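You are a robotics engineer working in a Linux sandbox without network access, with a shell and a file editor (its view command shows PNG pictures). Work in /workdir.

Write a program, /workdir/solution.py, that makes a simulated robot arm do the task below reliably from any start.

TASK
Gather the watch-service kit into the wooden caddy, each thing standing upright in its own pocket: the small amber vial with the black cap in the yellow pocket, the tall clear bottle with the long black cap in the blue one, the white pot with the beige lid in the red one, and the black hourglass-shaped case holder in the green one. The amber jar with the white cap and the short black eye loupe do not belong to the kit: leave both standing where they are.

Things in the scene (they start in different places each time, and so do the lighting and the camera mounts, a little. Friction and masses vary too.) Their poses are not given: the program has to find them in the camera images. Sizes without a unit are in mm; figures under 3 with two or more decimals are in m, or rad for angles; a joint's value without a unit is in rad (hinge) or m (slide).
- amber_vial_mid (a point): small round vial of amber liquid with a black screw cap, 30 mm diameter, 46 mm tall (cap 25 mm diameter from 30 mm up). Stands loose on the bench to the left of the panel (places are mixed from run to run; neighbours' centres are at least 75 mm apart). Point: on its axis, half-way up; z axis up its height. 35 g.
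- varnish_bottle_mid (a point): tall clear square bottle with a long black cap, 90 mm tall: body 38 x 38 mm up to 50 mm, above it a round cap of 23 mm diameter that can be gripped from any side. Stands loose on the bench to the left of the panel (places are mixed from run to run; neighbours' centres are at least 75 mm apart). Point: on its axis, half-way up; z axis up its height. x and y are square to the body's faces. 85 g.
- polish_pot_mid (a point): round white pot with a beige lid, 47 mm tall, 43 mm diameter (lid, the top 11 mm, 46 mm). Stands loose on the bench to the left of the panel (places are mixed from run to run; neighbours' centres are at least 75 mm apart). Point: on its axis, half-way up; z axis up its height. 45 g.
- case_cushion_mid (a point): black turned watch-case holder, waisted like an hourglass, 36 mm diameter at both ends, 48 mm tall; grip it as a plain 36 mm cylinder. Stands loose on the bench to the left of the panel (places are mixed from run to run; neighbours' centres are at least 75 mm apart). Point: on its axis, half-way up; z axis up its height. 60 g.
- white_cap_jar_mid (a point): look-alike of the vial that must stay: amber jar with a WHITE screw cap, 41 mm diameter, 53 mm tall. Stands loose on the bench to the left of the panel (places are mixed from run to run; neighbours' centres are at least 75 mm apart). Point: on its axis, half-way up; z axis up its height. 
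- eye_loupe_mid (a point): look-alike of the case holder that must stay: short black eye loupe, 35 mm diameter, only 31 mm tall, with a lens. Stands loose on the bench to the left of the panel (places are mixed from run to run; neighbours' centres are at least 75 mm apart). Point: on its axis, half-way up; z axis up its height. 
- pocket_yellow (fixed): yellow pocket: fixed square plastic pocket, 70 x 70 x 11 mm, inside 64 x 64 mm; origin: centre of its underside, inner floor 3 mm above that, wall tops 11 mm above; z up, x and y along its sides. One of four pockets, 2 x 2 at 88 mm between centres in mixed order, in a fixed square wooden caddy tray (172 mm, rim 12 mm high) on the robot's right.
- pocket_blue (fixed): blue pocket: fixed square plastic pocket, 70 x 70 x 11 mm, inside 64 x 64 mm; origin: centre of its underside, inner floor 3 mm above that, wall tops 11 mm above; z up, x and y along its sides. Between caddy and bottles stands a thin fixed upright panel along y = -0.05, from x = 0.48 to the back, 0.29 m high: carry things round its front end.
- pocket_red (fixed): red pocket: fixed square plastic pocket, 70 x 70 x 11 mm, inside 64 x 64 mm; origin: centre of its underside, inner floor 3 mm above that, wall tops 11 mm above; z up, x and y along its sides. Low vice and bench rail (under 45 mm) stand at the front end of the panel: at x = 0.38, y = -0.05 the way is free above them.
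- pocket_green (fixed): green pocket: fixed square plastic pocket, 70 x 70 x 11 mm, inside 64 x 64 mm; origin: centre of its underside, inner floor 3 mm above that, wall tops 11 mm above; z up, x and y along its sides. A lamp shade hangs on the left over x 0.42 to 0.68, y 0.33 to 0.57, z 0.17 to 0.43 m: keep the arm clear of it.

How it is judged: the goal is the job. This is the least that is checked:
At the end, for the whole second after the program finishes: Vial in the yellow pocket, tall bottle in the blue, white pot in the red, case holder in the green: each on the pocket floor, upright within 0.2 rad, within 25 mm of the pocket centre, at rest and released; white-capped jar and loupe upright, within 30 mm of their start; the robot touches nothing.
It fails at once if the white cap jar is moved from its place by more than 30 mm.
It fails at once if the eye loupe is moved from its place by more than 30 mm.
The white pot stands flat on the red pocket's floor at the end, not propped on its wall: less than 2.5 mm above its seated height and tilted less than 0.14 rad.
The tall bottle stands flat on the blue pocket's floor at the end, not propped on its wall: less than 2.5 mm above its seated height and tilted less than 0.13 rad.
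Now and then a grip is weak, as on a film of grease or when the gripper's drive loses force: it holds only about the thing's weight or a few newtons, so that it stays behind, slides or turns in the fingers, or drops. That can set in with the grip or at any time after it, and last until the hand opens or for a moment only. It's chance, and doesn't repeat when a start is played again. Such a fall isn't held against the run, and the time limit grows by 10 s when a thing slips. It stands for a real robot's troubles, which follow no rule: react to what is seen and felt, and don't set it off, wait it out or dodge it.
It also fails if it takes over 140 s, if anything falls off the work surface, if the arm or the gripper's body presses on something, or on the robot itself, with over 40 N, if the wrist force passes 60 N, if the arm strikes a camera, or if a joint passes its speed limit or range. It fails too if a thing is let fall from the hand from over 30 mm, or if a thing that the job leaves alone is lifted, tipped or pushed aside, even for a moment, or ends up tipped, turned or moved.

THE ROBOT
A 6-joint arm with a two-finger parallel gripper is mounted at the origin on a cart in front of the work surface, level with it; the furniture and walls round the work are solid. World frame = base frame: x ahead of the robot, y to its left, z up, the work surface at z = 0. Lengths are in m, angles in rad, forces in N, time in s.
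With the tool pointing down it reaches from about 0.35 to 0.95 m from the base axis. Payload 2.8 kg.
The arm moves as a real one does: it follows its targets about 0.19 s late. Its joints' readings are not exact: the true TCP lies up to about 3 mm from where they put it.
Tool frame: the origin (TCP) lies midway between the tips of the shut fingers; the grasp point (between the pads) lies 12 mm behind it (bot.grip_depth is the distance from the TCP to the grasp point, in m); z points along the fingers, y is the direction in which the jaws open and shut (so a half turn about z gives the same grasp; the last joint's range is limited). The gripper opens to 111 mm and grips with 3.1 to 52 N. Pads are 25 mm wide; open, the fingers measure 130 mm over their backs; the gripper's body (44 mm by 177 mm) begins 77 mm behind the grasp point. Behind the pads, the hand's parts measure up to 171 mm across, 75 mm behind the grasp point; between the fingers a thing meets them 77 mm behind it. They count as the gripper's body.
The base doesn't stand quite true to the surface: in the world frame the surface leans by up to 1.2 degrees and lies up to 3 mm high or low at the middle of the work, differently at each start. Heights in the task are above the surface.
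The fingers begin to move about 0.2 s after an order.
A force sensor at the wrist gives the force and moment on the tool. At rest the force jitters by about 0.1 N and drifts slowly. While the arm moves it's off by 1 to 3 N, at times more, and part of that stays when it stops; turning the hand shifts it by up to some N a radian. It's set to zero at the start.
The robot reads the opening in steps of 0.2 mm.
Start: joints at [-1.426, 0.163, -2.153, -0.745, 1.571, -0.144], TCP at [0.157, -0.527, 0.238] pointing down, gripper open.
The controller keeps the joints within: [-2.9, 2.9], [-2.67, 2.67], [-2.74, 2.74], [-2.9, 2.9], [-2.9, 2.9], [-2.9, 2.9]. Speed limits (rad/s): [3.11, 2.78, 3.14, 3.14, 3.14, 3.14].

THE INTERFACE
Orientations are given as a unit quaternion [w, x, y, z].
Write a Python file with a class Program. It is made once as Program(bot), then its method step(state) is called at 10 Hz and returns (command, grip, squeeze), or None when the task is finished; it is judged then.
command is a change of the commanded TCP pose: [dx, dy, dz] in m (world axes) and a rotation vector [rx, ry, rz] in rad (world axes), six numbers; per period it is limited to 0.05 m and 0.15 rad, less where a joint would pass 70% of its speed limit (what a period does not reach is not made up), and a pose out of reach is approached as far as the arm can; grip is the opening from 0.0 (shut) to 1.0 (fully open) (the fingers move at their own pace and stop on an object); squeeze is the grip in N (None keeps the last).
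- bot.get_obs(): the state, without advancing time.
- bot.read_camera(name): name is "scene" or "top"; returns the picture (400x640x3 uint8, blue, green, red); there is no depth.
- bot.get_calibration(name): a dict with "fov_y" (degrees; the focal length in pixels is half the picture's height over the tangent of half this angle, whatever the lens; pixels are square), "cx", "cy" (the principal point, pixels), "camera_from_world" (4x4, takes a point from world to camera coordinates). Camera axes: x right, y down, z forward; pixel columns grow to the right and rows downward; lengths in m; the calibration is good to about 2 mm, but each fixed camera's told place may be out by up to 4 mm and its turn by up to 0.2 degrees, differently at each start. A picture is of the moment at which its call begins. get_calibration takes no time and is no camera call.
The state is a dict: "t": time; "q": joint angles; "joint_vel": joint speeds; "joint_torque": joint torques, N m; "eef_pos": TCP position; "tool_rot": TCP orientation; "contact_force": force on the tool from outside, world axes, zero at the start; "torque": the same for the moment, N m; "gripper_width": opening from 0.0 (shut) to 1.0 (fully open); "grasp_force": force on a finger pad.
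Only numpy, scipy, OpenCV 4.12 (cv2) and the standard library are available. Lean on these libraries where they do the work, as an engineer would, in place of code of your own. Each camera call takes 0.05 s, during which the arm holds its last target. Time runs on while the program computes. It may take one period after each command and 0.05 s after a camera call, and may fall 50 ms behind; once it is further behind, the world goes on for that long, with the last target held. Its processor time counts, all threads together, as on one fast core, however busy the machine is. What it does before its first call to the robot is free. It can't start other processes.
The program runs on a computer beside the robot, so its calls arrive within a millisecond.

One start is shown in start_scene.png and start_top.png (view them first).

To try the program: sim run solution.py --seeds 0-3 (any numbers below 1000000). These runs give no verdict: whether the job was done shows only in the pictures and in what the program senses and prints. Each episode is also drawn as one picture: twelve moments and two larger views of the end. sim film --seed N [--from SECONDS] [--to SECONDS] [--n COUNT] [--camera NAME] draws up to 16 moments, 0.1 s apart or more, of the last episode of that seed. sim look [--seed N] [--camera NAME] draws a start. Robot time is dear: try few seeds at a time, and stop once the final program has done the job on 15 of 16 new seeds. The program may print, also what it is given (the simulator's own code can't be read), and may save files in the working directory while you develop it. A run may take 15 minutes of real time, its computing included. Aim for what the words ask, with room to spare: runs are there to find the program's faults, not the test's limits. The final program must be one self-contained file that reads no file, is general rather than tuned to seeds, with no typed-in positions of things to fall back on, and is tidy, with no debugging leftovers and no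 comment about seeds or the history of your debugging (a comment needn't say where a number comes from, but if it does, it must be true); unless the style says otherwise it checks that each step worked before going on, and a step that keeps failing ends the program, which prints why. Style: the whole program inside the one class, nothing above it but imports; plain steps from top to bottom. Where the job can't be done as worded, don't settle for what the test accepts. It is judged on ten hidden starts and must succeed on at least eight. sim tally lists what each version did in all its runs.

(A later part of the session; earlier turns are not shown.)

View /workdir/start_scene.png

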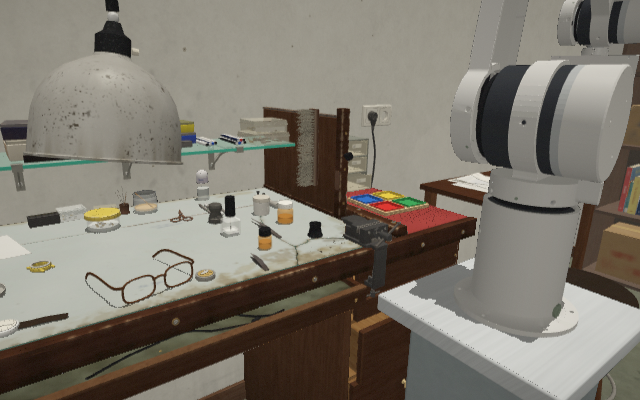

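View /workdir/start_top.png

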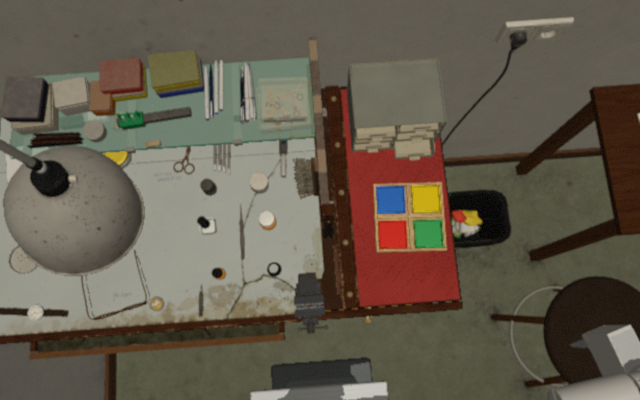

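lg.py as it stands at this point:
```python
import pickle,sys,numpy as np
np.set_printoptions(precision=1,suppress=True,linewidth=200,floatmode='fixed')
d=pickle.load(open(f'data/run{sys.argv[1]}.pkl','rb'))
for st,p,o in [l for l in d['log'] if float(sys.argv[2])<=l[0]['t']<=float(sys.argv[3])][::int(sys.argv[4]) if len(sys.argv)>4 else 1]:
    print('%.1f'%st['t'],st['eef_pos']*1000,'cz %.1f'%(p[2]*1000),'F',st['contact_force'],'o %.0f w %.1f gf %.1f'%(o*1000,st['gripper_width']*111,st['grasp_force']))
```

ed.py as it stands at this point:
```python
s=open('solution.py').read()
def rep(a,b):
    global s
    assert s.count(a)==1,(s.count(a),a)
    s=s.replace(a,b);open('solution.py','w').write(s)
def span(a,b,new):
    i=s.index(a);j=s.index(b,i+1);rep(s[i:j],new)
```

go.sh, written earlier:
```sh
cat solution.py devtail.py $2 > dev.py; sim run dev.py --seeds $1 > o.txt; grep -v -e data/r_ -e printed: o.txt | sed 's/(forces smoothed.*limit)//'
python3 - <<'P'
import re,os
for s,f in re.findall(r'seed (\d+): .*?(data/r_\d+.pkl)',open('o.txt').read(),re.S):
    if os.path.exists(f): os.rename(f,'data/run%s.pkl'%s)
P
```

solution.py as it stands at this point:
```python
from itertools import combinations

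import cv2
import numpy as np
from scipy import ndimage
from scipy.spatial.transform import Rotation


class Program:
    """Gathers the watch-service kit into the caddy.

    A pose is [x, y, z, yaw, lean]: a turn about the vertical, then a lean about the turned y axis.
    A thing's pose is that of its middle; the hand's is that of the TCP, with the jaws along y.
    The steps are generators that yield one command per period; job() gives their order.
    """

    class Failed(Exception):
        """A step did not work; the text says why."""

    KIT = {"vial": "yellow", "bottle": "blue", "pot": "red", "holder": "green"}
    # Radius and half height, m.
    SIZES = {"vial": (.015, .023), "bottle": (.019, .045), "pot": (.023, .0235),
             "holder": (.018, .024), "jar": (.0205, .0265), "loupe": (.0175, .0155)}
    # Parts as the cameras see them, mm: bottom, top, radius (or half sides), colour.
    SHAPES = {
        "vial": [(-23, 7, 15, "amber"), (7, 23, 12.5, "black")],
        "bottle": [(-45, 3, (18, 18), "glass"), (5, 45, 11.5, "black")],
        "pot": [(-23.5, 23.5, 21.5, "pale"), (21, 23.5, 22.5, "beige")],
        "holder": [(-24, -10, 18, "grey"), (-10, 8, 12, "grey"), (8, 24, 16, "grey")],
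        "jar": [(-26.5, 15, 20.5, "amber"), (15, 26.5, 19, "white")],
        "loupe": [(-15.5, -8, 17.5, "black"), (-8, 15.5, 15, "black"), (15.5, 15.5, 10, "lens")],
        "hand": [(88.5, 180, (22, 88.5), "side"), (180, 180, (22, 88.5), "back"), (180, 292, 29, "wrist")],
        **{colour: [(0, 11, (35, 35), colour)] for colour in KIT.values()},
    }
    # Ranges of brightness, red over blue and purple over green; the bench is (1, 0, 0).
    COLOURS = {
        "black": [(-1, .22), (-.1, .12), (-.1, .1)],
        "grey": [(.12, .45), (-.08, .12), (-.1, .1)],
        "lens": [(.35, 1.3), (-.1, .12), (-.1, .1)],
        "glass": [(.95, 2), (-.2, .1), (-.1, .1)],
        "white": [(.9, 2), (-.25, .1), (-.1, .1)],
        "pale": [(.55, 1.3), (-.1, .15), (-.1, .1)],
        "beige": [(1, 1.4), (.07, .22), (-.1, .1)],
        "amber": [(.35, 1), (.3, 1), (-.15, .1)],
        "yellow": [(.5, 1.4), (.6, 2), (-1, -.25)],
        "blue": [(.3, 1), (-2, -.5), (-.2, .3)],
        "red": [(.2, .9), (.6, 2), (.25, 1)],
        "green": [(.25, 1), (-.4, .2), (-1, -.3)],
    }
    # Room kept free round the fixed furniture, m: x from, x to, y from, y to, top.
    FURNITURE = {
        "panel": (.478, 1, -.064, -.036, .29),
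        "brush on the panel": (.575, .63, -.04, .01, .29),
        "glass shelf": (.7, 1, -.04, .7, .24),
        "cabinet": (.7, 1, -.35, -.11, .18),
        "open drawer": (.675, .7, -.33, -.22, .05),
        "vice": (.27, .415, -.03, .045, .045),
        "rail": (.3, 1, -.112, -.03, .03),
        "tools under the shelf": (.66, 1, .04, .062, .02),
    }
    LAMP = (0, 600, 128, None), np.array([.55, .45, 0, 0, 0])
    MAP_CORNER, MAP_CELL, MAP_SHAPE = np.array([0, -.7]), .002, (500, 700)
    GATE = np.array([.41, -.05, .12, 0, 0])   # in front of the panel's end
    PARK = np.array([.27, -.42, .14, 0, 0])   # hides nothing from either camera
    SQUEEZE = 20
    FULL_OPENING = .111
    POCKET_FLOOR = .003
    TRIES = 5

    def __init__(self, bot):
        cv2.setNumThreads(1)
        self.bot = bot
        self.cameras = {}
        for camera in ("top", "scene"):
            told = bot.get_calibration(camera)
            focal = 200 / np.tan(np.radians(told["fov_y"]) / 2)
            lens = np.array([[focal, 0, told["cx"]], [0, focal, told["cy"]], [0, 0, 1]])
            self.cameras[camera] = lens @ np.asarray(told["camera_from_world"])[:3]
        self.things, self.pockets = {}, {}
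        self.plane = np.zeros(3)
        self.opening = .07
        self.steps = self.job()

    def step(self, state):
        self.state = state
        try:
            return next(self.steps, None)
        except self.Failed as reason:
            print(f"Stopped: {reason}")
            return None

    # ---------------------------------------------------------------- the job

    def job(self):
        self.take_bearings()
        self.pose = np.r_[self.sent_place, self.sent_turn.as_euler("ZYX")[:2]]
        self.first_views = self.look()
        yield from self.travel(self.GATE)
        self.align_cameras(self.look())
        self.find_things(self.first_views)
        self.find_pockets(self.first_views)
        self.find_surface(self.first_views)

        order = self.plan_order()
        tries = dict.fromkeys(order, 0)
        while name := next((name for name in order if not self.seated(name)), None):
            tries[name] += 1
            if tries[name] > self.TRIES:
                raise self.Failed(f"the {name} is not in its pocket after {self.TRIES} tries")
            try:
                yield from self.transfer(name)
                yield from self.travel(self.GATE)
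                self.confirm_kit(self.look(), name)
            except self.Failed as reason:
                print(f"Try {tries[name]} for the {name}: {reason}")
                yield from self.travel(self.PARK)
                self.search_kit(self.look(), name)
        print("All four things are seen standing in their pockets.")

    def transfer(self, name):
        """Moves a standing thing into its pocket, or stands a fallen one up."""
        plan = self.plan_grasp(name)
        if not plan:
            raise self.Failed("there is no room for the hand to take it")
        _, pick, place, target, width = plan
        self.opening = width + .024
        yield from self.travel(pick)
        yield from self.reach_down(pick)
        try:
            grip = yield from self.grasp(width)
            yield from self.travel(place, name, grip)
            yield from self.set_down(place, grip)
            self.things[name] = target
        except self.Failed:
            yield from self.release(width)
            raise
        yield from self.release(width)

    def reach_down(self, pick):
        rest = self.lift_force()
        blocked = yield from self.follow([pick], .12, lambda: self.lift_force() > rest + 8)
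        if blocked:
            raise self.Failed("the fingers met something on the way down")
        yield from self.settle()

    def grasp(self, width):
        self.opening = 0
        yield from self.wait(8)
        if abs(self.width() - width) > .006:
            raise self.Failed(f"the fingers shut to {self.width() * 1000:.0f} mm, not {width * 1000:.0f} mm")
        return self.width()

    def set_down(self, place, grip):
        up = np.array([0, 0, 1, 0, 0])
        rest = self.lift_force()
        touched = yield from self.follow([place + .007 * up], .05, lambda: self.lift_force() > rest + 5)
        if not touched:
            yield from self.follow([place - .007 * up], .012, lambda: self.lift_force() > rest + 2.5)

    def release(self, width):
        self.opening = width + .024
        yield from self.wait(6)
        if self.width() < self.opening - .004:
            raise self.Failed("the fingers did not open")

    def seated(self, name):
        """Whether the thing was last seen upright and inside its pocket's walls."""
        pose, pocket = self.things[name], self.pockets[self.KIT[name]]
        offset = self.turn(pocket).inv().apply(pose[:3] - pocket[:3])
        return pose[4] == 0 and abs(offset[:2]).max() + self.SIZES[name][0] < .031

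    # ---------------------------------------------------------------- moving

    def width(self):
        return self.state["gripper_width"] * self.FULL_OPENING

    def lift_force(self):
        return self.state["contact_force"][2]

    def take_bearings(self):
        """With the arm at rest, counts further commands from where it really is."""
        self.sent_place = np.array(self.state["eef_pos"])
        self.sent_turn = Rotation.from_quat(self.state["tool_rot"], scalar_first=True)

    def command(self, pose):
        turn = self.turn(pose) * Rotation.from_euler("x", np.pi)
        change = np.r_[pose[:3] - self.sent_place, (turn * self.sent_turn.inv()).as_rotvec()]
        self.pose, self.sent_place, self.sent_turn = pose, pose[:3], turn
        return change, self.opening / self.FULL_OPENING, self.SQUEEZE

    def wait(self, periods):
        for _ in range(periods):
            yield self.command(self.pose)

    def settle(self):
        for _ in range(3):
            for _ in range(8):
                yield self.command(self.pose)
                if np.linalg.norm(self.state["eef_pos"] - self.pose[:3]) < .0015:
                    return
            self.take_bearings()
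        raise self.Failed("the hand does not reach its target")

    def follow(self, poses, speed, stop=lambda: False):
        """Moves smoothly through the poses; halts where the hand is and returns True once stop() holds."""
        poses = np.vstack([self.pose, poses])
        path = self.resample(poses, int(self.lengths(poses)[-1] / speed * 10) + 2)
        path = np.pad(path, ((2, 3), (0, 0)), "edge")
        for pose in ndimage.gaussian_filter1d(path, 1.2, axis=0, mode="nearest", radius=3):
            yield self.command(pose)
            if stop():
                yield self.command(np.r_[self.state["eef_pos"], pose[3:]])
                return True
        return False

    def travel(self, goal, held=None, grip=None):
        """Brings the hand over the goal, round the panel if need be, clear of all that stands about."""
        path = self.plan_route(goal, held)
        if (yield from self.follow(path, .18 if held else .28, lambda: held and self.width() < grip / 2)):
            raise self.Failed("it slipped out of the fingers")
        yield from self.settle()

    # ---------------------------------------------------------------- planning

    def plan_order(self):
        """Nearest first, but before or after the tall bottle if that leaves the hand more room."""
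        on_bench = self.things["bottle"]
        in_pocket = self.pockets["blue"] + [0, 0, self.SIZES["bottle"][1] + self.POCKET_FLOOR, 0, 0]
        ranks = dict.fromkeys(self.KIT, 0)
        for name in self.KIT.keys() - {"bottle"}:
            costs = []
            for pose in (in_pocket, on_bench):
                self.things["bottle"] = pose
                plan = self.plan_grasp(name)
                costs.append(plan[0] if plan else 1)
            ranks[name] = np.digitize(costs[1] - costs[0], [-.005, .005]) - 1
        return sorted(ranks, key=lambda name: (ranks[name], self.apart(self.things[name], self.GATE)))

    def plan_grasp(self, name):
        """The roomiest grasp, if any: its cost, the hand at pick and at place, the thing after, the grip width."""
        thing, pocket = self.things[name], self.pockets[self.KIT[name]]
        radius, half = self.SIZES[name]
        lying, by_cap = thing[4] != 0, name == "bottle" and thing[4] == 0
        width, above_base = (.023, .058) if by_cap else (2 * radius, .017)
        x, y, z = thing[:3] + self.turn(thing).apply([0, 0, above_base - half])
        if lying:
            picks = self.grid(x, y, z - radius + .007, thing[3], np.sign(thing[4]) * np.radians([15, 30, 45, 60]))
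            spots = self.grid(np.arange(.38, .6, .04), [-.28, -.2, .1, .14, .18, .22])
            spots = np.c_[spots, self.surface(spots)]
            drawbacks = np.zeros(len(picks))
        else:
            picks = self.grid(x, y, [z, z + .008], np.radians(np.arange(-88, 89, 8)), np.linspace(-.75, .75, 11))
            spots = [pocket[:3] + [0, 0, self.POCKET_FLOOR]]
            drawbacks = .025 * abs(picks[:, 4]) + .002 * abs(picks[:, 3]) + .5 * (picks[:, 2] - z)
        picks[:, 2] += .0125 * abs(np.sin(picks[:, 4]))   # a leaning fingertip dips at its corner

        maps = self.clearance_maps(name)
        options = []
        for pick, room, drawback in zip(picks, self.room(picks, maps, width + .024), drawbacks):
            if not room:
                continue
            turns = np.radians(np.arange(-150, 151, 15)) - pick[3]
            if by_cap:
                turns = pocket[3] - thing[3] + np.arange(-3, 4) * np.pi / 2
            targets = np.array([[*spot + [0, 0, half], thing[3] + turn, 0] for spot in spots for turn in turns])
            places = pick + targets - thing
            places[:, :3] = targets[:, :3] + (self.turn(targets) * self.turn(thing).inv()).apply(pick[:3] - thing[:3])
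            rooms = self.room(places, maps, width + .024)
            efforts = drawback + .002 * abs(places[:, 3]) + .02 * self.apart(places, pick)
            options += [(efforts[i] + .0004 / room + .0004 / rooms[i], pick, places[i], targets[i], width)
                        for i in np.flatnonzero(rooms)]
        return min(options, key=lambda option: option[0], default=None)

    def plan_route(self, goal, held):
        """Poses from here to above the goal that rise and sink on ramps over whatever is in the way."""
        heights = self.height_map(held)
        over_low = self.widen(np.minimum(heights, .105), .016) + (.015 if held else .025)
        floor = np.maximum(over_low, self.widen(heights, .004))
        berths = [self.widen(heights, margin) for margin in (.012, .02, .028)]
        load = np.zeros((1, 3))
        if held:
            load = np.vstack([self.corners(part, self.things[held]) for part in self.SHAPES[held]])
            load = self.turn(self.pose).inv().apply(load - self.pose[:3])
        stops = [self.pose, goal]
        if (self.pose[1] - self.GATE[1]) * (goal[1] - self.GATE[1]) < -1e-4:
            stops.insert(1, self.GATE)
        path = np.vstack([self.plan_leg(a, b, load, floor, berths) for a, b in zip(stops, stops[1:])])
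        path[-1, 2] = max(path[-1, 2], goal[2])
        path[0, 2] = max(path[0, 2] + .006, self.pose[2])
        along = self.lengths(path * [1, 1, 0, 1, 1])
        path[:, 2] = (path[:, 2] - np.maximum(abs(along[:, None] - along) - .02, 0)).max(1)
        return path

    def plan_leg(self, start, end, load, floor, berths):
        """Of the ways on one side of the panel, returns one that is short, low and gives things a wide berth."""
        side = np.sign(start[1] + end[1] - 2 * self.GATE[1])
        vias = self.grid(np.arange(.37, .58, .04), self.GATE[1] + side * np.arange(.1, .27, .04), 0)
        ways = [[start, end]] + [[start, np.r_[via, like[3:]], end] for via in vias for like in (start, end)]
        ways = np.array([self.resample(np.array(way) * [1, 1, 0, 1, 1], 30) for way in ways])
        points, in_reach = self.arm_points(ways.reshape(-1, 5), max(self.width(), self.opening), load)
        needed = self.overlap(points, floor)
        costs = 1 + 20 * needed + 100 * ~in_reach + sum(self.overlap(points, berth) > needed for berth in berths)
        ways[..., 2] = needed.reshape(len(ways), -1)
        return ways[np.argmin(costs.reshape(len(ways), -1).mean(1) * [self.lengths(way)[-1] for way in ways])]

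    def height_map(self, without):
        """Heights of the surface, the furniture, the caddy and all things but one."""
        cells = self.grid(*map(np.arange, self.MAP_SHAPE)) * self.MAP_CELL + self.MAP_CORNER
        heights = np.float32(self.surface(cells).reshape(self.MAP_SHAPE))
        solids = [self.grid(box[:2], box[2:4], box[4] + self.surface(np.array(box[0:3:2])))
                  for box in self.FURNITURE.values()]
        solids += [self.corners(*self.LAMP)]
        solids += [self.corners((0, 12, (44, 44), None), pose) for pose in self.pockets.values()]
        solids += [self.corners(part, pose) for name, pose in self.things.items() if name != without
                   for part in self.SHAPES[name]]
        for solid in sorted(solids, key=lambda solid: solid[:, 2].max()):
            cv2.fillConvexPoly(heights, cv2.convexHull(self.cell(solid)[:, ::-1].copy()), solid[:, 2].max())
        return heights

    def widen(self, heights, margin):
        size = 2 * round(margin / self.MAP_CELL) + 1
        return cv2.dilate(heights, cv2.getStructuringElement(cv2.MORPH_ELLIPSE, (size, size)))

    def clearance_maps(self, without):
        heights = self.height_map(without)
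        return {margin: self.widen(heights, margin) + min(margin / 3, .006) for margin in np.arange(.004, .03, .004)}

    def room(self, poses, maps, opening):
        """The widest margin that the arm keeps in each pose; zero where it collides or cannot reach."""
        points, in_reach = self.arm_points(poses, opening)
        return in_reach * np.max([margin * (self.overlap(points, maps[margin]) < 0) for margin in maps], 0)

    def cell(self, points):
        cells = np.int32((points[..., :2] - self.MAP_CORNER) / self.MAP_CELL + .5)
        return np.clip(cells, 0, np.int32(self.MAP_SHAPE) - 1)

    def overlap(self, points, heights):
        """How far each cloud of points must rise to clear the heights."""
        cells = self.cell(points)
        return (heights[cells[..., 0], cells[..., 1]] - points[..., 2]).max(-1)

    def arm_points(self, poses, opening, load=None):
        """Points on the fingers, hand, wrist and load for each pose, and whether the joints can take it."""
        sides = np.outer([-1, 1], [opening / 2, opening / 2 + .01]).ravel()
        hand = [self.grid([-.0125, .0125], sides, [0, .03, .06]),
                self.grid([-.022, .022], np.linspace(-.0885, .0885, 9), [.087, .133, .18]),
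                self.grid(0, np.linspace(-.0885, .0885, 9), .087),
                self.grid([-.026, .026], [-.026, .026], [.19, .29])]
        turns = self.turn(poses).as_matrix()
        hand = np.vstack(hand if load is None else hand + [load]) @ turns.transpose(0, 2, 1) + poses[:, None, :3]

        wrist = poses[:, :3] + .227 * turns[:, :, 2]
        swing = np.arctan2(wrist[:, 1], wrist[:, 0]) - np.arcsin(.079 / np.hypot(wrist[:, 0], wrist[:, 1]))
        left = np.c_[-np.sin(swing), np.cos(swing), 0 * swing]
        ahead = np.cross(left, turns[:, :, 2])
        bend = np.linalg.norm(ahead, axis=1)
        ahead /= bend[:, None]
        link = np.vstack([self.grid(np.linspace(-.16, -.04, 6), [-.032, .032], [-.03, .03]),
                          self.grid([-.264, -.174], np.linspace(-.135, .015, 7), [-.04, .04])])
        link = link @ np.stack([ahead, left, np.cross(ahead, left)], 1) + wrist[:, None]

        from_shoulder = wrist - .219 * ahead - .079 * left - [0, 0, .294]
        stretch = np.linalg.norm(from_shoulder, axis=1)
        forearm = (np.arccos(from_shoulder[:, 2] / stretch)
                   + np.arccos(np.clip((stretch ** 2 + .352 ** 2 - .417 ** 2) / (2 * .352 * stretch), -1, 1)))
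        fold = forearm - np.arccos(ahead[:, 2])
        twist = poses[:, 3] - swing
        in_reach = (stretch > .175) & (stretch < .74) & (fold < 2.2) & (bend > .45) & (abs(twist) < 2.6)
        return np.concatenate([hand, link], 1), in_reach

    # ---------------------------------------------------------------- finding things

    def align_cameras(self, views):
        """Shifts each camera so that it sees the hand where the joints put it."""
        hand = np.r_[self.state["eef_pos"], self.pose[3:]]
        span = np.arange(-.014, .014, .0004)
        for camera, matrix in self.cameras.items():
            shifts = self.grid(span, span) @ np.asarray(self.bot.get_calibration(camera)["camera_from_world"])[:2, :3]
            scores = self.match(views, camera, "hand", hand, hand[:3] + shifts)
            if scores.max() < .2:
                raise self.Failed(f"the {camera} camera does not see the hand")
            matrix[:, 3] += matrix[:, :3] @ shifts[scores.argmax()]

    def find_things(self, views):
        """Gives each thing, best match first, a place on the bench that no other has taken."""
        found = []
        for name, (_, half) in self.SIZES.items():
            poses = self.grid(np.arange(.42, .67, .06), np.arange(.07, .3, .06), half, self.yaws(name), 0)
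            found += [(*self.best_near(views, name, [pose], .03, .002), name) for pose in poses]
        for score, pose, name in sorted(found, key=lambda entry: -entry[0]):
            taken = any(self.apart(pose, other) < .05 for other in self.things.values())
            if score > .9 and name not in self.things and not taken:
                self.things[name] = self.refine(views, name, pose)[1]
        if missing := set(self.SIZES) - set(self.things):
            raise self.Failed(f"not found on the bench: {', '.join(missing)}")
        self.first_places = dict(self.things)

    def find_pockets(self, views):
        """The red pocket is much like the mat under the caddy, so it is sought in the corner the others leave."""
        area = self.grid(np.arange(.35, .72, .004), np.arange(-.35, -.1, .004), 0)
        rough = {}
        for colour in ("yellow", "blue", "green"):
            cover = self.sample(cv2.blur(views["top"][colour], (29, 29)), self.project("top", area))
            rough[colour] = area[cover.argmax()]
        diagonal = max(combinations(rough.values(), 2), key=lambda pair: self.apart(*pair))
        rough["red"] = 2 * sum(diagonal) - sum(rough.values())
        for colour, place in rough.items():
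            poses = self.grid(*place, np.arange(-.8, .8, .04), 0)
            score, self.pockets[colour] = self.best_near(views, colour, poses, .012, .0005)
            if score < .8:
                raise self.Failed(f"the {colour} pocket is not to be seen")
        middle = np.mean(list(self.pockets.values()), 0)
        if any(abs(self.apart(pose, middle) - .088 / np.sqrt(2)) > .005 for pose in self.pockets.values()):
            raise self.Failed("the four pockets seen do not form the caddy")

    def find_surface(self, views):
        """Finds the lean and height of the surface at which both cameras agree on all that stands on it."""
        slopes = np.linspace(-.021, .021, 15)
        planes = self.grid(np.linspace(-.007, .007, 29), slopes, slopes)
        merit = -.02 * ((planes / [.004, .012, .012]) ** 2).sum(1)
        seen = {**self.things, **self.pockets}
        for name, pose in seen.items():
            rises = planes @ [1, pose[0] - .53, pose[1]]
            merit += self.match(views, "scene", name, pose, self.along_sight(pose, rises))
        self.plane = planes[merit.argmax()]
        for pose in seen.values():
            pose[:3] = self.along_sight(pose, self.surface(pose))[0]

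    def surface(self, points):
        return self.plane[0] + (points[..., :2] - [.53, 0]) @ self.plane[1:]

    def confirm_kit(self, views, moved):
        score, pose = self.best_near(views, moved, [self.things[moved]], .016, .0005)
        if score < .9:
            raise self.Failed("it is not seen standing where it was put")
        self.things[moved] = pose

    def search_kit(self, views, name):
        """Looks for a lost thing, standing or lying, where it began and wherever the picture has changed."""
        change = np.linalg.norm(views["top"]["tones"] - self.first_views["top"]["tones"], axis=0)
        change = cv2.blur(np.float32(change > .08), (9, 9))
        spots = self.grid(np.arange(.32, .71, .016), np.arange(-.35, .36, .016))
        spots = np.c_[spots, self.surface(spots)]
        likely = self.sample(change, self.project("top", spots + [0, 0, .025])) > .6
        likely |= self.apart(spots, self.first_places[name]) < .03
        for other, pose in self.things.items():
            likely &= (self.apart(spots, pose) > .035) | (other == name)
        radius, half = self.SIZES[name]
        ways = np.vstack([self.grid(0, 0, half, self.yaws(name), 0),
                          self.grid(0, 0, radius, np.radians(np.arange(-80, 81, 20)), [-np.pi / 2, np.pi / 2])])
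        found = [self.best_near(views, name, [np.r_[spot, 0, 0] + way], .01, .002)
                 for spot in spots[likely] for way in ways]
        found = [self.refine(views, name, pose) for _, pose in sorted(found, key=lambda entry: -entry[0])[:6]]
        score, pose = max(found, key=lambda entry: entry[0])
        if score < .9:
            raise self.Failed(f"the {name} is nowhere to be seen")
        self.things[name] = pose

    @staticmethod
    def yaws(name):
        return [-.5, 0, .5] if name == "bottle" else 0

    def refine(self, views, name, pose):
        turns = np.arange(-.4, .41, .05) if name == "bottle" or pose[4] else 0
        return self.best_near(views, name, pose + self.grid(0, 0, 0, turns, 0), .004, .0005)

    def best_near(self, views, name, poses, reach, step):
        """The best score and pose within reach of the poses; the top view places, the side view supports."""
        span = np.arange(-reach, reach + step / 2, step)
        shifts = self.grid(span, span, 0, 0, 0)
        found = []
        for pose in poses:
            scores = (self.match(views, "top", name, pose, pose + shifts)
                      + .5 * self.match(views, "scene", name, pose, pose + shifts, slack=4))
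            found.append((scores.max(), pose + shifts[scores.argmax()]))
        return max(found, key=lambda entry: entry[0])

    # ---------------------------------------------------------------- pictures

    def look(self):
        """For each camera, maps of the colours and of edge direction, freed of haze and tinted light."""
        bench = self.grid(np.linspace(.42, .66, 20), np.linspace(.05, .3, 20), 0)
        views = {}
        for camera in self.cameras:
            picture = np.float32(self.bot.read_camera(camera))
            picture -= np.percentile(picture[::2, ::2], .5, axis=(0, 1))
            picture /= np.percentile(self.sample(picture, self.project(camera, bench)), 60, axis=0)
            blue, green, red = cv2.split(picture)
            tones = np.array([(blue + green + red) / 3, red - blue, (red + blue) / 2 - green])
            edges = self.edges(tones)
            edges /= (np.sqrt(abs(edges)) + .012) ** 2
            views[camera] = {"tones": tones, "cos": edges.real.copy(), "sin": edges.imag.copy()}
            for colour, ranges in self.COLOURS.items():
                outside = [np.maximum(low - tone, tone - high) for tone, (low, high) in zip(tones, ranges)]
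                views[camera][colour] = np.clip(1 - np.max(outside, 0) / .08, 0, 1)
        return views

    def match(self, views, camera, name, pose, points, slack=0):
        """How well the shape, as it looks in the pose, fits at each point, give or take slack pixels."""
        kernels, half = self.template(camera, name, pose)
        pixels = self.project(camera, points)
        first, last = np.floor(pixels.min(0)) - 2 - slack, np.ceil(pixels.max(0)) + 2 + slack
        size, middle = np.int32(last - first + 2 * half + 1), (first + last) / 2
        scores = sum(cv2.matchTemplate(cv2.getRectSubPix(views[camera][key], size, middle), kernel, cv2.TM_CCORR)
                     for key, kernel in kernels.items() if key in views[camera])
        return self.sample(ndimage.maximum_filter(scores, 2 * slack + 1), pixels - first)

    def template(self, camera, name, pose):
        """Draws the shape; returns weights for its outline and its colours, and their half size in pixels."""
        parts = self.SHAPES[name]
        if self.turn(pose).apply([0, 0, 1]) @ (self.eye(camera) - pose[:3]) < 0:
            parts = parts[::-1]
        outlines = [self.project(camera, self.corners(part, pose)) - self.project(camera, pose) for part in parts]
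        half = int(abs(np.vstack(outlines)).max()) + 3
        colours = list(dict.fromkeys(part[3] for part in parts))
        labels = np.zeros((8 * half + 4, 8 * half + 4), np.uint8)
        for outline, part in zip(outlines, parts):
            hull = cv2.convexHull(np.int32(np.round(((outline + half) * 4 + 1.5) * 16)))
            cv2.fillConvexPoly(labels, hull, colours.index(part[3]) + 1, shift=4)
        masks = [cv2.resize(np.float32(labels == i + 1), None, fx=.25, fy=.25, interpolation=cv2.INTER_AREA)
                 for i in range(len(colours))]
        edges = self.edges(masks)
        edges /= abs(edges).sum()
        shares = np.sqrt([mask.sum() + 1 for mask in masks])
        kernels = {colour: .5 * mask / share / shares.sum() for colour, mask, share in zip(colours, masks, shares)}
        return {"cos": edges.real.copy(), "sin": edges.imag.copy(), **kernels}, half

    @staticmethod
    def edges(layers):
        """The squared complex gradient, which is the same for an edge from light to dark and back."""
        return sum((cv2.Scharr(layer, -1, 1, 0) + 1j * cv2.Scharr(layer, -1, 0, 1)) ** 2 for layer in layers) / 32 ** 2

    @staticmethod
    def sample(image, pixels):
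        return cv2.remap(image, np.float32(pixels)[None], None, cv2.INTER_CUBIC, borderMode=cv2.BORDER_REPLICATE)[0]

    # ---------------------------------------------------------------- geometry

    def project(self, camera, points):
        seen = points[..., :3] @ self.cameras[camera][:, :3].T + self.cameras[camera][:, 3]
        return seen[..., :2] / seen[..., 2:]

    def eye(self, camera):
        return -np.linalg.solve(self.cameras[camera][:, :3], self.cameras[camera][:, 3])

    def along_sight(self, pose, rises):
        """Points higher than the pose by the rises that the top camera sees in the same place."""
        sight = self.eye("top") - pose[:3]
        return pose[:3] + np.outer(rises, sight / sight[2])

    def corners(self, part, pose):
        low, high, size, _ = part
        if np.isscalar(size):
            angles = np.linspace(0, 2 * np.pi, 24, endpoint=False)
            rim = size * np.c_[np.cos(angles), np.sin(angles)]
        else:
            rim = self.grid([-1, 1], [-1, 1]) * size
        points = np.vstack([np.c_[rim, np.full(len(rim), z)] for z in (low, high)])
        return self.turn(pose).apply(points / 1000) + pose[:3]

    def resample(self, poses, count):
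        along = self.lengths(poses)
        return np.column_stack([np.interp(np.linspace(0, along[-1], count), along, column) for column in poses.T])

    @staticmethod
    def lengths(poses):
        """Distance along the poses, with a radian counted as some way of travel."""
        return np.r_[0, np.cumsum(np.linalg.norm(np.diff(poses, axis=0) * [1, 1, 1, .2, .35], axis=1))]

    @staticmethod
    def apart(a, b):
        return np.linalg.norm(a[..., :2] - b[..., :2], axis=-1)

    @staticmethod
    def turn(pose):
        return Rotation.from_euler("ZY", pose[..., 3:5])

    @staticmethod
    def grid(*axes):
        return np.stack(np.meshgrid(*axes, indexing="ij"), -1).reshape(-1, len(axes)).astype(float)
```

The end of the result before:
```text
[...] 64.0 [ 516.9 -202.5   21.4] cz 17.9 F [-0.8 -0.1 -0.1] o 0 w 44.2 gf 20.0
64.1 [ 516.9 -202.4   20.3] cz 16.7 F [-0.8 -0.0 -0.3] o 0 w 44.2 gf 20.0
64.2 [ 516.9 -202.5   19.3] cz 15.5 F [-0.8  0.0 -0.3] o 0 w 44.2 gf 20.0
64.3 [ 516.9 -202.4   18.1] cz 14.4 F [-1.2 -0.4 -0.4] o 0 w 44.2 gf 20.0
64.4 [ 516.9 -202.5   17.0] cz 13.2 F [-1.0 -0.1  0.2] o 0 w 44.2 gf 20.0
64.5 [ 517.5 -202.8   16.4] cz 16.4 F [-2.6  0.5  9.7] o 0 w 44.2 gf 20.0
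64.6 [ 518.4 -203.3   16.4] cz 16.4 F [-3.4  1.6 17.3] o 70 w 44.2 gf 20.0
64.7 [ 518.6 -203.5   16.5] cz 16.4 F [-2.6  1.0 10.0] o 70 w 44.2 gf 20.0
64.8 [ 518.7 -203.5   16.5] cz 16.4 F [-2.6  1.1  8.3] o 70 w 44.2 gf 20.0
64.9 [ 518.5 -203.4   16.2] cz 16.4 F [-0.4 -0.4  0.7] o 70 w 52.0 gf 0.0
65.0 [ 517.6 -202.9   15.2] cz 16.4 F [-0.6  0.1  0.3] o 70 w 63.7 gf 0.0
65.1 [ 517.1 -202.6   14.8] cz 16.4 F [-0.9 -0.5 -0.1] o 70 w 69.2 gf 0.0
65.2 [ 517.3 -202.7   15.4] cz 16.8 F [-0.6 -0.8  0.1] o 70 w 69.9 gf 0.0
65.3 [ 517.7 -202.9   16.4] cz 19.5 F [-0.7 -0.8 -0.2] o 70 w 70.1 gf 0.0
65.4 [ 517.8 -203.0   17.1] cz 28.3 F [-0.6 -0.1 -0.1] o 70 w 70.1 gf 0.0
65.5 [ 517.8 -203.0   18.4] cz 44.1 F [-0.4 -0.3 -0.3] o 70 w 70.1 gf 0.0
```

```bash
cd /workdir; python3 lg.py 0 25 28 | cut -c1-100 | awk 'NR%2'; python3 - <<'E'
from ed import rep,span
rep('SQUEEZE = 20','SQUEEZE = 14')
rep('        "vice":','        "tweezers": (.46, .6, .157, .171, .005),\n        "vice":')
span('    def transfer','    def seated','''    def transfer(self, name):
        """Moves a standing thing into its pocket, or stands a fallen one up."""
        plan = self.plan_grasp(name)
        if not plan:
            raise self.Failed("there is no room for the hand to take it")
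        _, pick, place, target, width = plan
        self.opening = width + self.PLAY
        yield from self.travel(pick)
        yield from self.reach_down(pick)
        yield from self.grasp(width)
        yield from self.carry(name, place, width)
        yield from self.set_down(place)
        self.things[name] = target
        yield from self.release(width)

    def reach_down(self, pick):
        if (yield from self.follow([pick + .012 * self.UP], .08, self.touch(6))):
            raise self.Failed("the fingers met something on the way down")
        yield from self.follow([pick], .025, self.touch(4))
        yield from self.settle()

    def grasp(self, width):
        for _ in range(3):
            self.opening = 0
            yield from self.wait(8)
            found = self.width()
            if abs(found - width) < .007 and self.grip_is_firm():
                return
            yield from self.release(width)
            if abs(found - width) >= .007:
                raise self.Failed(f"the fingers shut to {found * 1000:.0f} mm, not {width * 1000:.0f} mm")
        raise self.Failed("the grip stays weak")

    def carry(self, name, place, width):
        """Carries the thing to above its place; if the grip gives, puts it down on the first free ground."""
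        grip, bumped = self.width(), self.touch(10)
        maps = self.clearance_maps(name)

        def ground():
            return np.r_[self.pose[:2], place[2] - self.surface(place) + self.surface(self.pose), self.pose[3], place[4]]

        def must_stop():
            if self.width() < .012 or bumped():
                return True
            if self.grip_is_firm() and abs(self.width() - grip) < .002:
                return False
            level = maps[max(maps)][tuple(self.cell(self.pose))] < self.surface(self.pose) + .009
            upright = abs(self.pose[4] - place[4]) < .1
            return level and upright and self.room(ground()[None], maps, width + self.PLAY)[0] > .01

        if not (yield from self.follow(self.plan_route(place, name), .15, must_stop)):
            yield from self.settle()
            if self.width() > .012:
                return
        if self.width() > .012:
            yield from self.settle()
            yield from self.set_down(ground())
            yield from self.release(width)
        self.things[name] = np.r_[self.state["eef_pos"][:2], self.SIZES[name][1] + .03, 0, 0]
        raise self.Failed("the grip gave way")

    def set_down(self, place):
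        """Lowers the thing until it is felt to stand, or is so low that it must."""
        touched = self.touch(2.5)
        if not (yield from self.follow([place + .004 * self.UP], .02, touched)):
            yield from self.follow([place - .006 * self.UP], .007, touched)

    def release(self, width):
        self.opening = width + self.PLAY
        for _ in range(20):
            yield self.command(self.pose)
            if self.width() > self.opening - .003:
                return
        raise self.Failed("the fingers did not open")

''')
span('    def lift_force','    def take_bearings','''    def grip_is_firm(self):
        return self.state["grasp_force"] > self.SQUEEZE / 2

    def touch(self, force):
        """A test of whether the push on the hand has changed by more than the force since now."""
        rest = np.array(self.state["contact_force"])
        return lambda: np.linalg.norm(self.state["contact_force"] - rest) > force

''')
span('    def follow','    # ---------------------------------------------------------------- planning','''    def follow(self, poses, speed, stop):
        """Moves smoothly through the poses; halts, without pressing on, and returns True once stop() holds."""
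        pressed = self.touch(8)
        poses = np.vstack([self.pose, poses])
        path = self.resample(poses, int(self.lengths(poses)[-1] / speed * 10) + 2)
        path = np.pad(path, ((2, 3), (0, 0)), "edge")
        for pose in ndimage.gaussian_filter1d(path, 1.2, axis=0, mode="nearest", radius=3):
            yield self.command(pose)
            if stop():
                here = self.state["eef_pos"]
                yield self.command(np.r_[(here if pressed() else pose)[:2], max(pose[2], here[2] + .0005), pose[3:]])
                return True
        return False

    def travel(self, goal):
        """Brings the empty hand over the goal."""
        if (yield from self.follow(self.plan_route(goal, None), .26, self.touch(12))):
            raise self.Failed("the hand bumped into something")
        yield from self.settle()

''')
import ed
ed.s=ed.s.replace('width + .024','width + self.PLAY')
rep('    POCKET_FLOOR = .003\n','    PLAY = .024   # how much wider than a thing the fingers open\n    POCKET_FLOOR = .003\n')
rep('    SQUEEZE = 14\n','    UP = np.array([0, 0, 1, 0, 0])\n    SQUEEZE = 14\n')
E
cat > ev.py <<'E'
import pickle,sys,numpy as np
# per grip: timeline of width / pad force changes
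for s in sys.argv[1:]:
    d=pickle.load(open(f'data/run{s}.pkl','rb'));t0=None
    for st,p,o in d['log']:
        w,g,t=st['gripper_width']*111,st['grasp_force'],st['t']
        if o==0 and t0 is None and g>0: t0=t;last=(w,g);line='%s t=%.1f w%.1f g%.0f'%(s,t,w,g);F=0
        if t0:
            F=max(F,np.linalg.norm(st['contact_force']))
            if o>0: print(line,'| end +%.1f F%.0f'%(t-t0,F));t0=None
            elif abs(w-last[0])>.35 or abs(g-last[1])>2: line+=' | +%.1f w%.1f g%.1f z%.0f'%(t-t0,w,g,st['eef_pos'][2]*1000);last=(w,g)
E
bash go.sh 2-5; python3 ev.py 2 3 4 5
```

```text
25.1 [655.1  90.7  23.6] cz 21.9 F [-0.2 -0.2 -0.1] o 0 w 59.9 gf 0.0
25.3 [655.0  90.7  23.2] cz 21.9 F [-0.4 -0.3 -0.3] o 0 w 52.4 gf 0.0
25.5 [654.8  90.7  22.7] cz 21.9 F [-0.8 -0.1  1.0] o 0 w 32.5 gf 20.0
25.7 [654.8  90.7  22.7] cz 21.9 F [-0.4  0.0  1.1] o 0 w 32.5 gf 20.0
25.9 [654.8  90.6  22.7] cz 23.9 F [-0.4 -0.3  1.5] o 0 w 32.5 gf 20.0
26.1 [654.8  90.6  22.7] cz 40.1 F [-0.4 -0.1  1.2] o 0 w 32.5 gf 20.0
26.3 [654.8  90.6  31.0] cz 55.9 F [-0.4 -0.3 -1.5] o 0 w 32.5 gf 20.0
26.5 [648.1  93.4  53.9] cz 48.2 F [ 0.1  1.2 -1.1] o 0 w 32.5 gf 20.0
26.7 [627.1  93.6  51.4] cz 40.2 F [-1.2 -0.8 -0.7] o 0 w 32.5 gf 20.0
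26.9 [601.0  91.9  40.3] cz 39.7 F [-0.9  1.2 -1.2] o 0 w 32.5 gf 20.0
27.1 [573.3  91.6  36.5] cz 41.2 F [ 0.2  0.4 -1.2] o 0 w 32.5 gf 20.0
27.3 [546.3  91.4  38.6] cz 50.1 F [ 0.4  1.4 -1.5] o 0 w 32.5 gf 20.0
27.5 [520.5  91.3  45.7] cz 63.9 F [ 0.7  0.5 -0.6] o 0 w 32.5 gf 20.0
27.7 [495.6  91.2  58.5] cz 71.4 F [-1.3  0.3 -1.4] o 0 w 32.5 gf 20.0
27.9 [470.0  91.0  69.6] cz 74.7 F [-0.0 -1.6 -1.0] o 0 w 32.5 gf 20.0
seed 2: ran (78.72 s, 4.62 s of it while the program computed)
  peaks : {'wrist_N': 12.09, 'joint_speed': 0.31}
    4.1 shift [-5.5 -1.4 -1.2] [-0.7 -0.9 -0. ]
    4.1 plane [-0.0045  0.003   0.015 ]
    4.1 pot cost 0.066 [ 0.654  0.097  0.02  -0.419 -0.45 ] [ 0.558 -0.211  0.018  0.    -0.45 ]
    22.9   down dz -0.2 w 44.9 gf 14.0
    26.2   seen 1.68 [ 1.5 -0.5]
    26.2 vial cost 0.035 [0.444 0.111 0.014 0.    0.   ] [ 0.471 -0.202  0.012  0.     0.   ]
    38.3   down dz -0.4 w 28.5 gf 14.2
    40.8   seen 1.52 [ 2. -2.]
    40.8 holder cost 0.039 [0.432 0.233 0.016 0.    0.   ] [ 0.461 -0.291  0.011  0.     0.   ]
    54.1   down dz 3.7 w 32.5 gf 14.2
    56.8   seen 1.67 [2. 0.]
    56.8 bottle cost 0.043 [0.652 0.226 0.057 0.    0.   ] [ 0.55  -0.299  0.052 -0.72   0.   ]
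    74.0   down dz -1.4 w 22.6 gf 14.0
    77.3   seen 1.32 [ 0.  -0.5]
    All four things are seen standing in their pockets.
seed 3: ran (84.34 s, 3.74 s of it while the program computed)
  peaks : {'wrist_N': 8.38, 'joint_speed': 0.38}
    4.1 shift [-2.3  2.  -0.5] [-2.4 -1.2 -5. ]
    4.1 plane [-0.005  0.021  0.   ]
    4.1 holder cost 0.064 [ 0.648  0.086  0.022 -0.559 -0.6  ] [ 0.443 -0.209  0.02   0.524 -0.6  ]
    23.6   down dz -2.0 w 32.3 gf 14.2
    27.5   seen 1.68 [ 1.  -0.5]
    27.5 pot cost 0.036 [0.428 0.09  0.01  0.698 0.   ] [ 0.532 -0.207  0.015  0.     0.   ]
    42.7   down dz -2.6 w 44.4 gf 14.0
    45.3   seen 1.79 [ 1.  -1.5]
    45.3 bottle cost 0.042 [0.53  0.23  0.053 0.838 0.   ] [ 0.446 -0.297  0.054 -0.483  0.   ]
    60.9   down dz -3.0 w 22.6 gf 13.9
    63.9   seen 1.34 [ 1. -1.]
    63.9 vial cost 0.052 [0.648 0.24  0.014 0.    0.   ] [ 0.534 -0.295  0.015 -0.785  0.   ]
    79.8   down dz -2.7 w 28.3 gf 14.0
    82.9   seen 1.44 [ 2.  -2.5]
    All four things are seen standing in their pockets.
seed 4: ran (86.38 s, 4.08 s of it while the program computed)
  peaks : {'wrist_N': 8.45, 'joint_speed': 0.31}
    4.1 shift [ 2.6 -1.8  0.6] [-2.2 -0.9 -4.2]
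    4.1 plane [-0.0015 -0.012  -0.006 ]
    4.1 vial cost 0.066 [ 0.646  0.087  0.029 -0.559 -0.6  ] [ 0.552 -0.198  0.034  0.524 -0.6  ]
    23.3   down dz -1.8 w 26.5 gf 14.4
    26.7   seen 1.54 [ 0.  -2.5]
    26.7 bottle cost 0.037 [ 0.539  0.104  0.056 -0.14   0.   ] [ 0.543 -0.286  0.061 -0.06   0.   ]
    40.3   down dz -1.7 w 22.6 gf 14.0
    43.3   seen 1.33 [1.  0.5]
    43.3 pot cost 0.041 [0.435 0.245 0.015 0.279 0.   ] [ 0.631 -0.295  0.019  0.     0.   ]
    61.5   down dz -2.4 w 44.4 gf 14.0
    64.8   seen 1.58 [-0.5 -1.5]
    64.8 holder cost 0.045 [0.534 0.242 0.014 0.977 0.   ] [ 0.64  -0.207  0.018  0.     0.   ]
    81.8   down dz -1.8 w 32.7 gf 14.1
    85.0   seen 1.55 [-1.  0.]
    All four things are seen standing in their pockets.
seed 5: ran (79.68 s, 4.68 s of it while the program computed)
  peaks : {'wrist_N': 8.36, 'joint_speed': 0.39}
    4.1 shift [-1.2  0.4 -0.3] [-4.5 -3.3 -6.8]
    4.1 plane [-0.0055 -0.006   0.021 ]
    4.1 holder cost 0.038 [0.442 0.081 0.014 0.419 0.   ] [ 0.616 -0.285  0.008  0.     0.   ]
    20.9   down dz 0.9 w 33.6 gf 14.3
    24.1   seen 1.64 [0.  1.5]
    24.1 bottle cost 0.037 [ 0.544  0.077  0.054 -0.698  0.   ] [ 0.534 -0.193  0.051 -0.638  0.   ]
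    38.0   down dz 0.3 w 22.6 gf 14.0
    41.2   seen 1.21 [0.  0.5]
    41.2 vial cost 0.038 [0.427 0.242 0.017 0.    0.   ] [ 0.622 -0.197  0.01   0.     0.   ]
    56.2   down dz 1.6 w 28.7 gf 14.1
    59.9   seen 1.50 [2.  0.5]
    59.9 pot cost 0.040 [0.638 0.218 0.015 0.    0.   ] [ 0.529 -0.28   0.009  0.785  0.   ]
    75.1   down dz 1.1 w 44.4 gf 14.0
    78.3   seen 1.51 [ 1.5 -0.5]
    All four things are seen standing in their pockets.
seed 2 drawn, picture: /workdir/pics/film_31_2.png
seed 3 drawn, picture: /workdir/pics/film_31_3.png
seed 4 drawn, picture: /workdir/pics/film_31_4.png
seed 5 drawn, picture: /workdir/pics/film_31_5.png
4 run
2 t=12.7 w50.6 g0 | +0.1 w44.9 g14.0 z20 | end +10.2 F10
2 t=31.3 w28.5 g14 | end +7.0 F13
2 t=46.5 w33.2 g14 | +1.0 w32.5 g14.0 z30 | end +7.6 F10
2 t=62.6 w27.6 g0 | +0.1 w22.6 g14.0 z58 | +0.3 w23.0 g2.4 z58 | end +0.4 F1
2 t=64.0 w22.6 g14 | end +10.0 F3
3 t=12.3 w32.3 g14 | end +11.3 F8
3 t=32.9 w44.4 g14 | end +9.8 F9
3 t=51.3 w27.6 g0 | +0.1 w22.6 g14.0 z53 | end +9.6 F8
3 t=69.6 w34.7 g0 | +0.1 w28.5 g14.0 z15 | end +10.2 F7
4 t=12.5 w26.5 g13 | end +10.8 F8
4 t=32.1 w22.6 g14 | end +8.2 F9
4 t=48.9 w44.4 g14 | end +12.6 F8
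4 t=70.8 w32.7 g14 | end +10.9 F9
5 t=12.3 w33.6 g14 | end +8.6 F9
5 t=29.5 w22.6 g14 | end +8.5 F9
5 t=46.7 w34.7 g0 | +0.1 w28.7 g14.0 z18 | end +9.5 F9
5 t=65.6 w50.6 g0 | +0.1 w44.4 g14.0 z16 | end +9.5 F8
```

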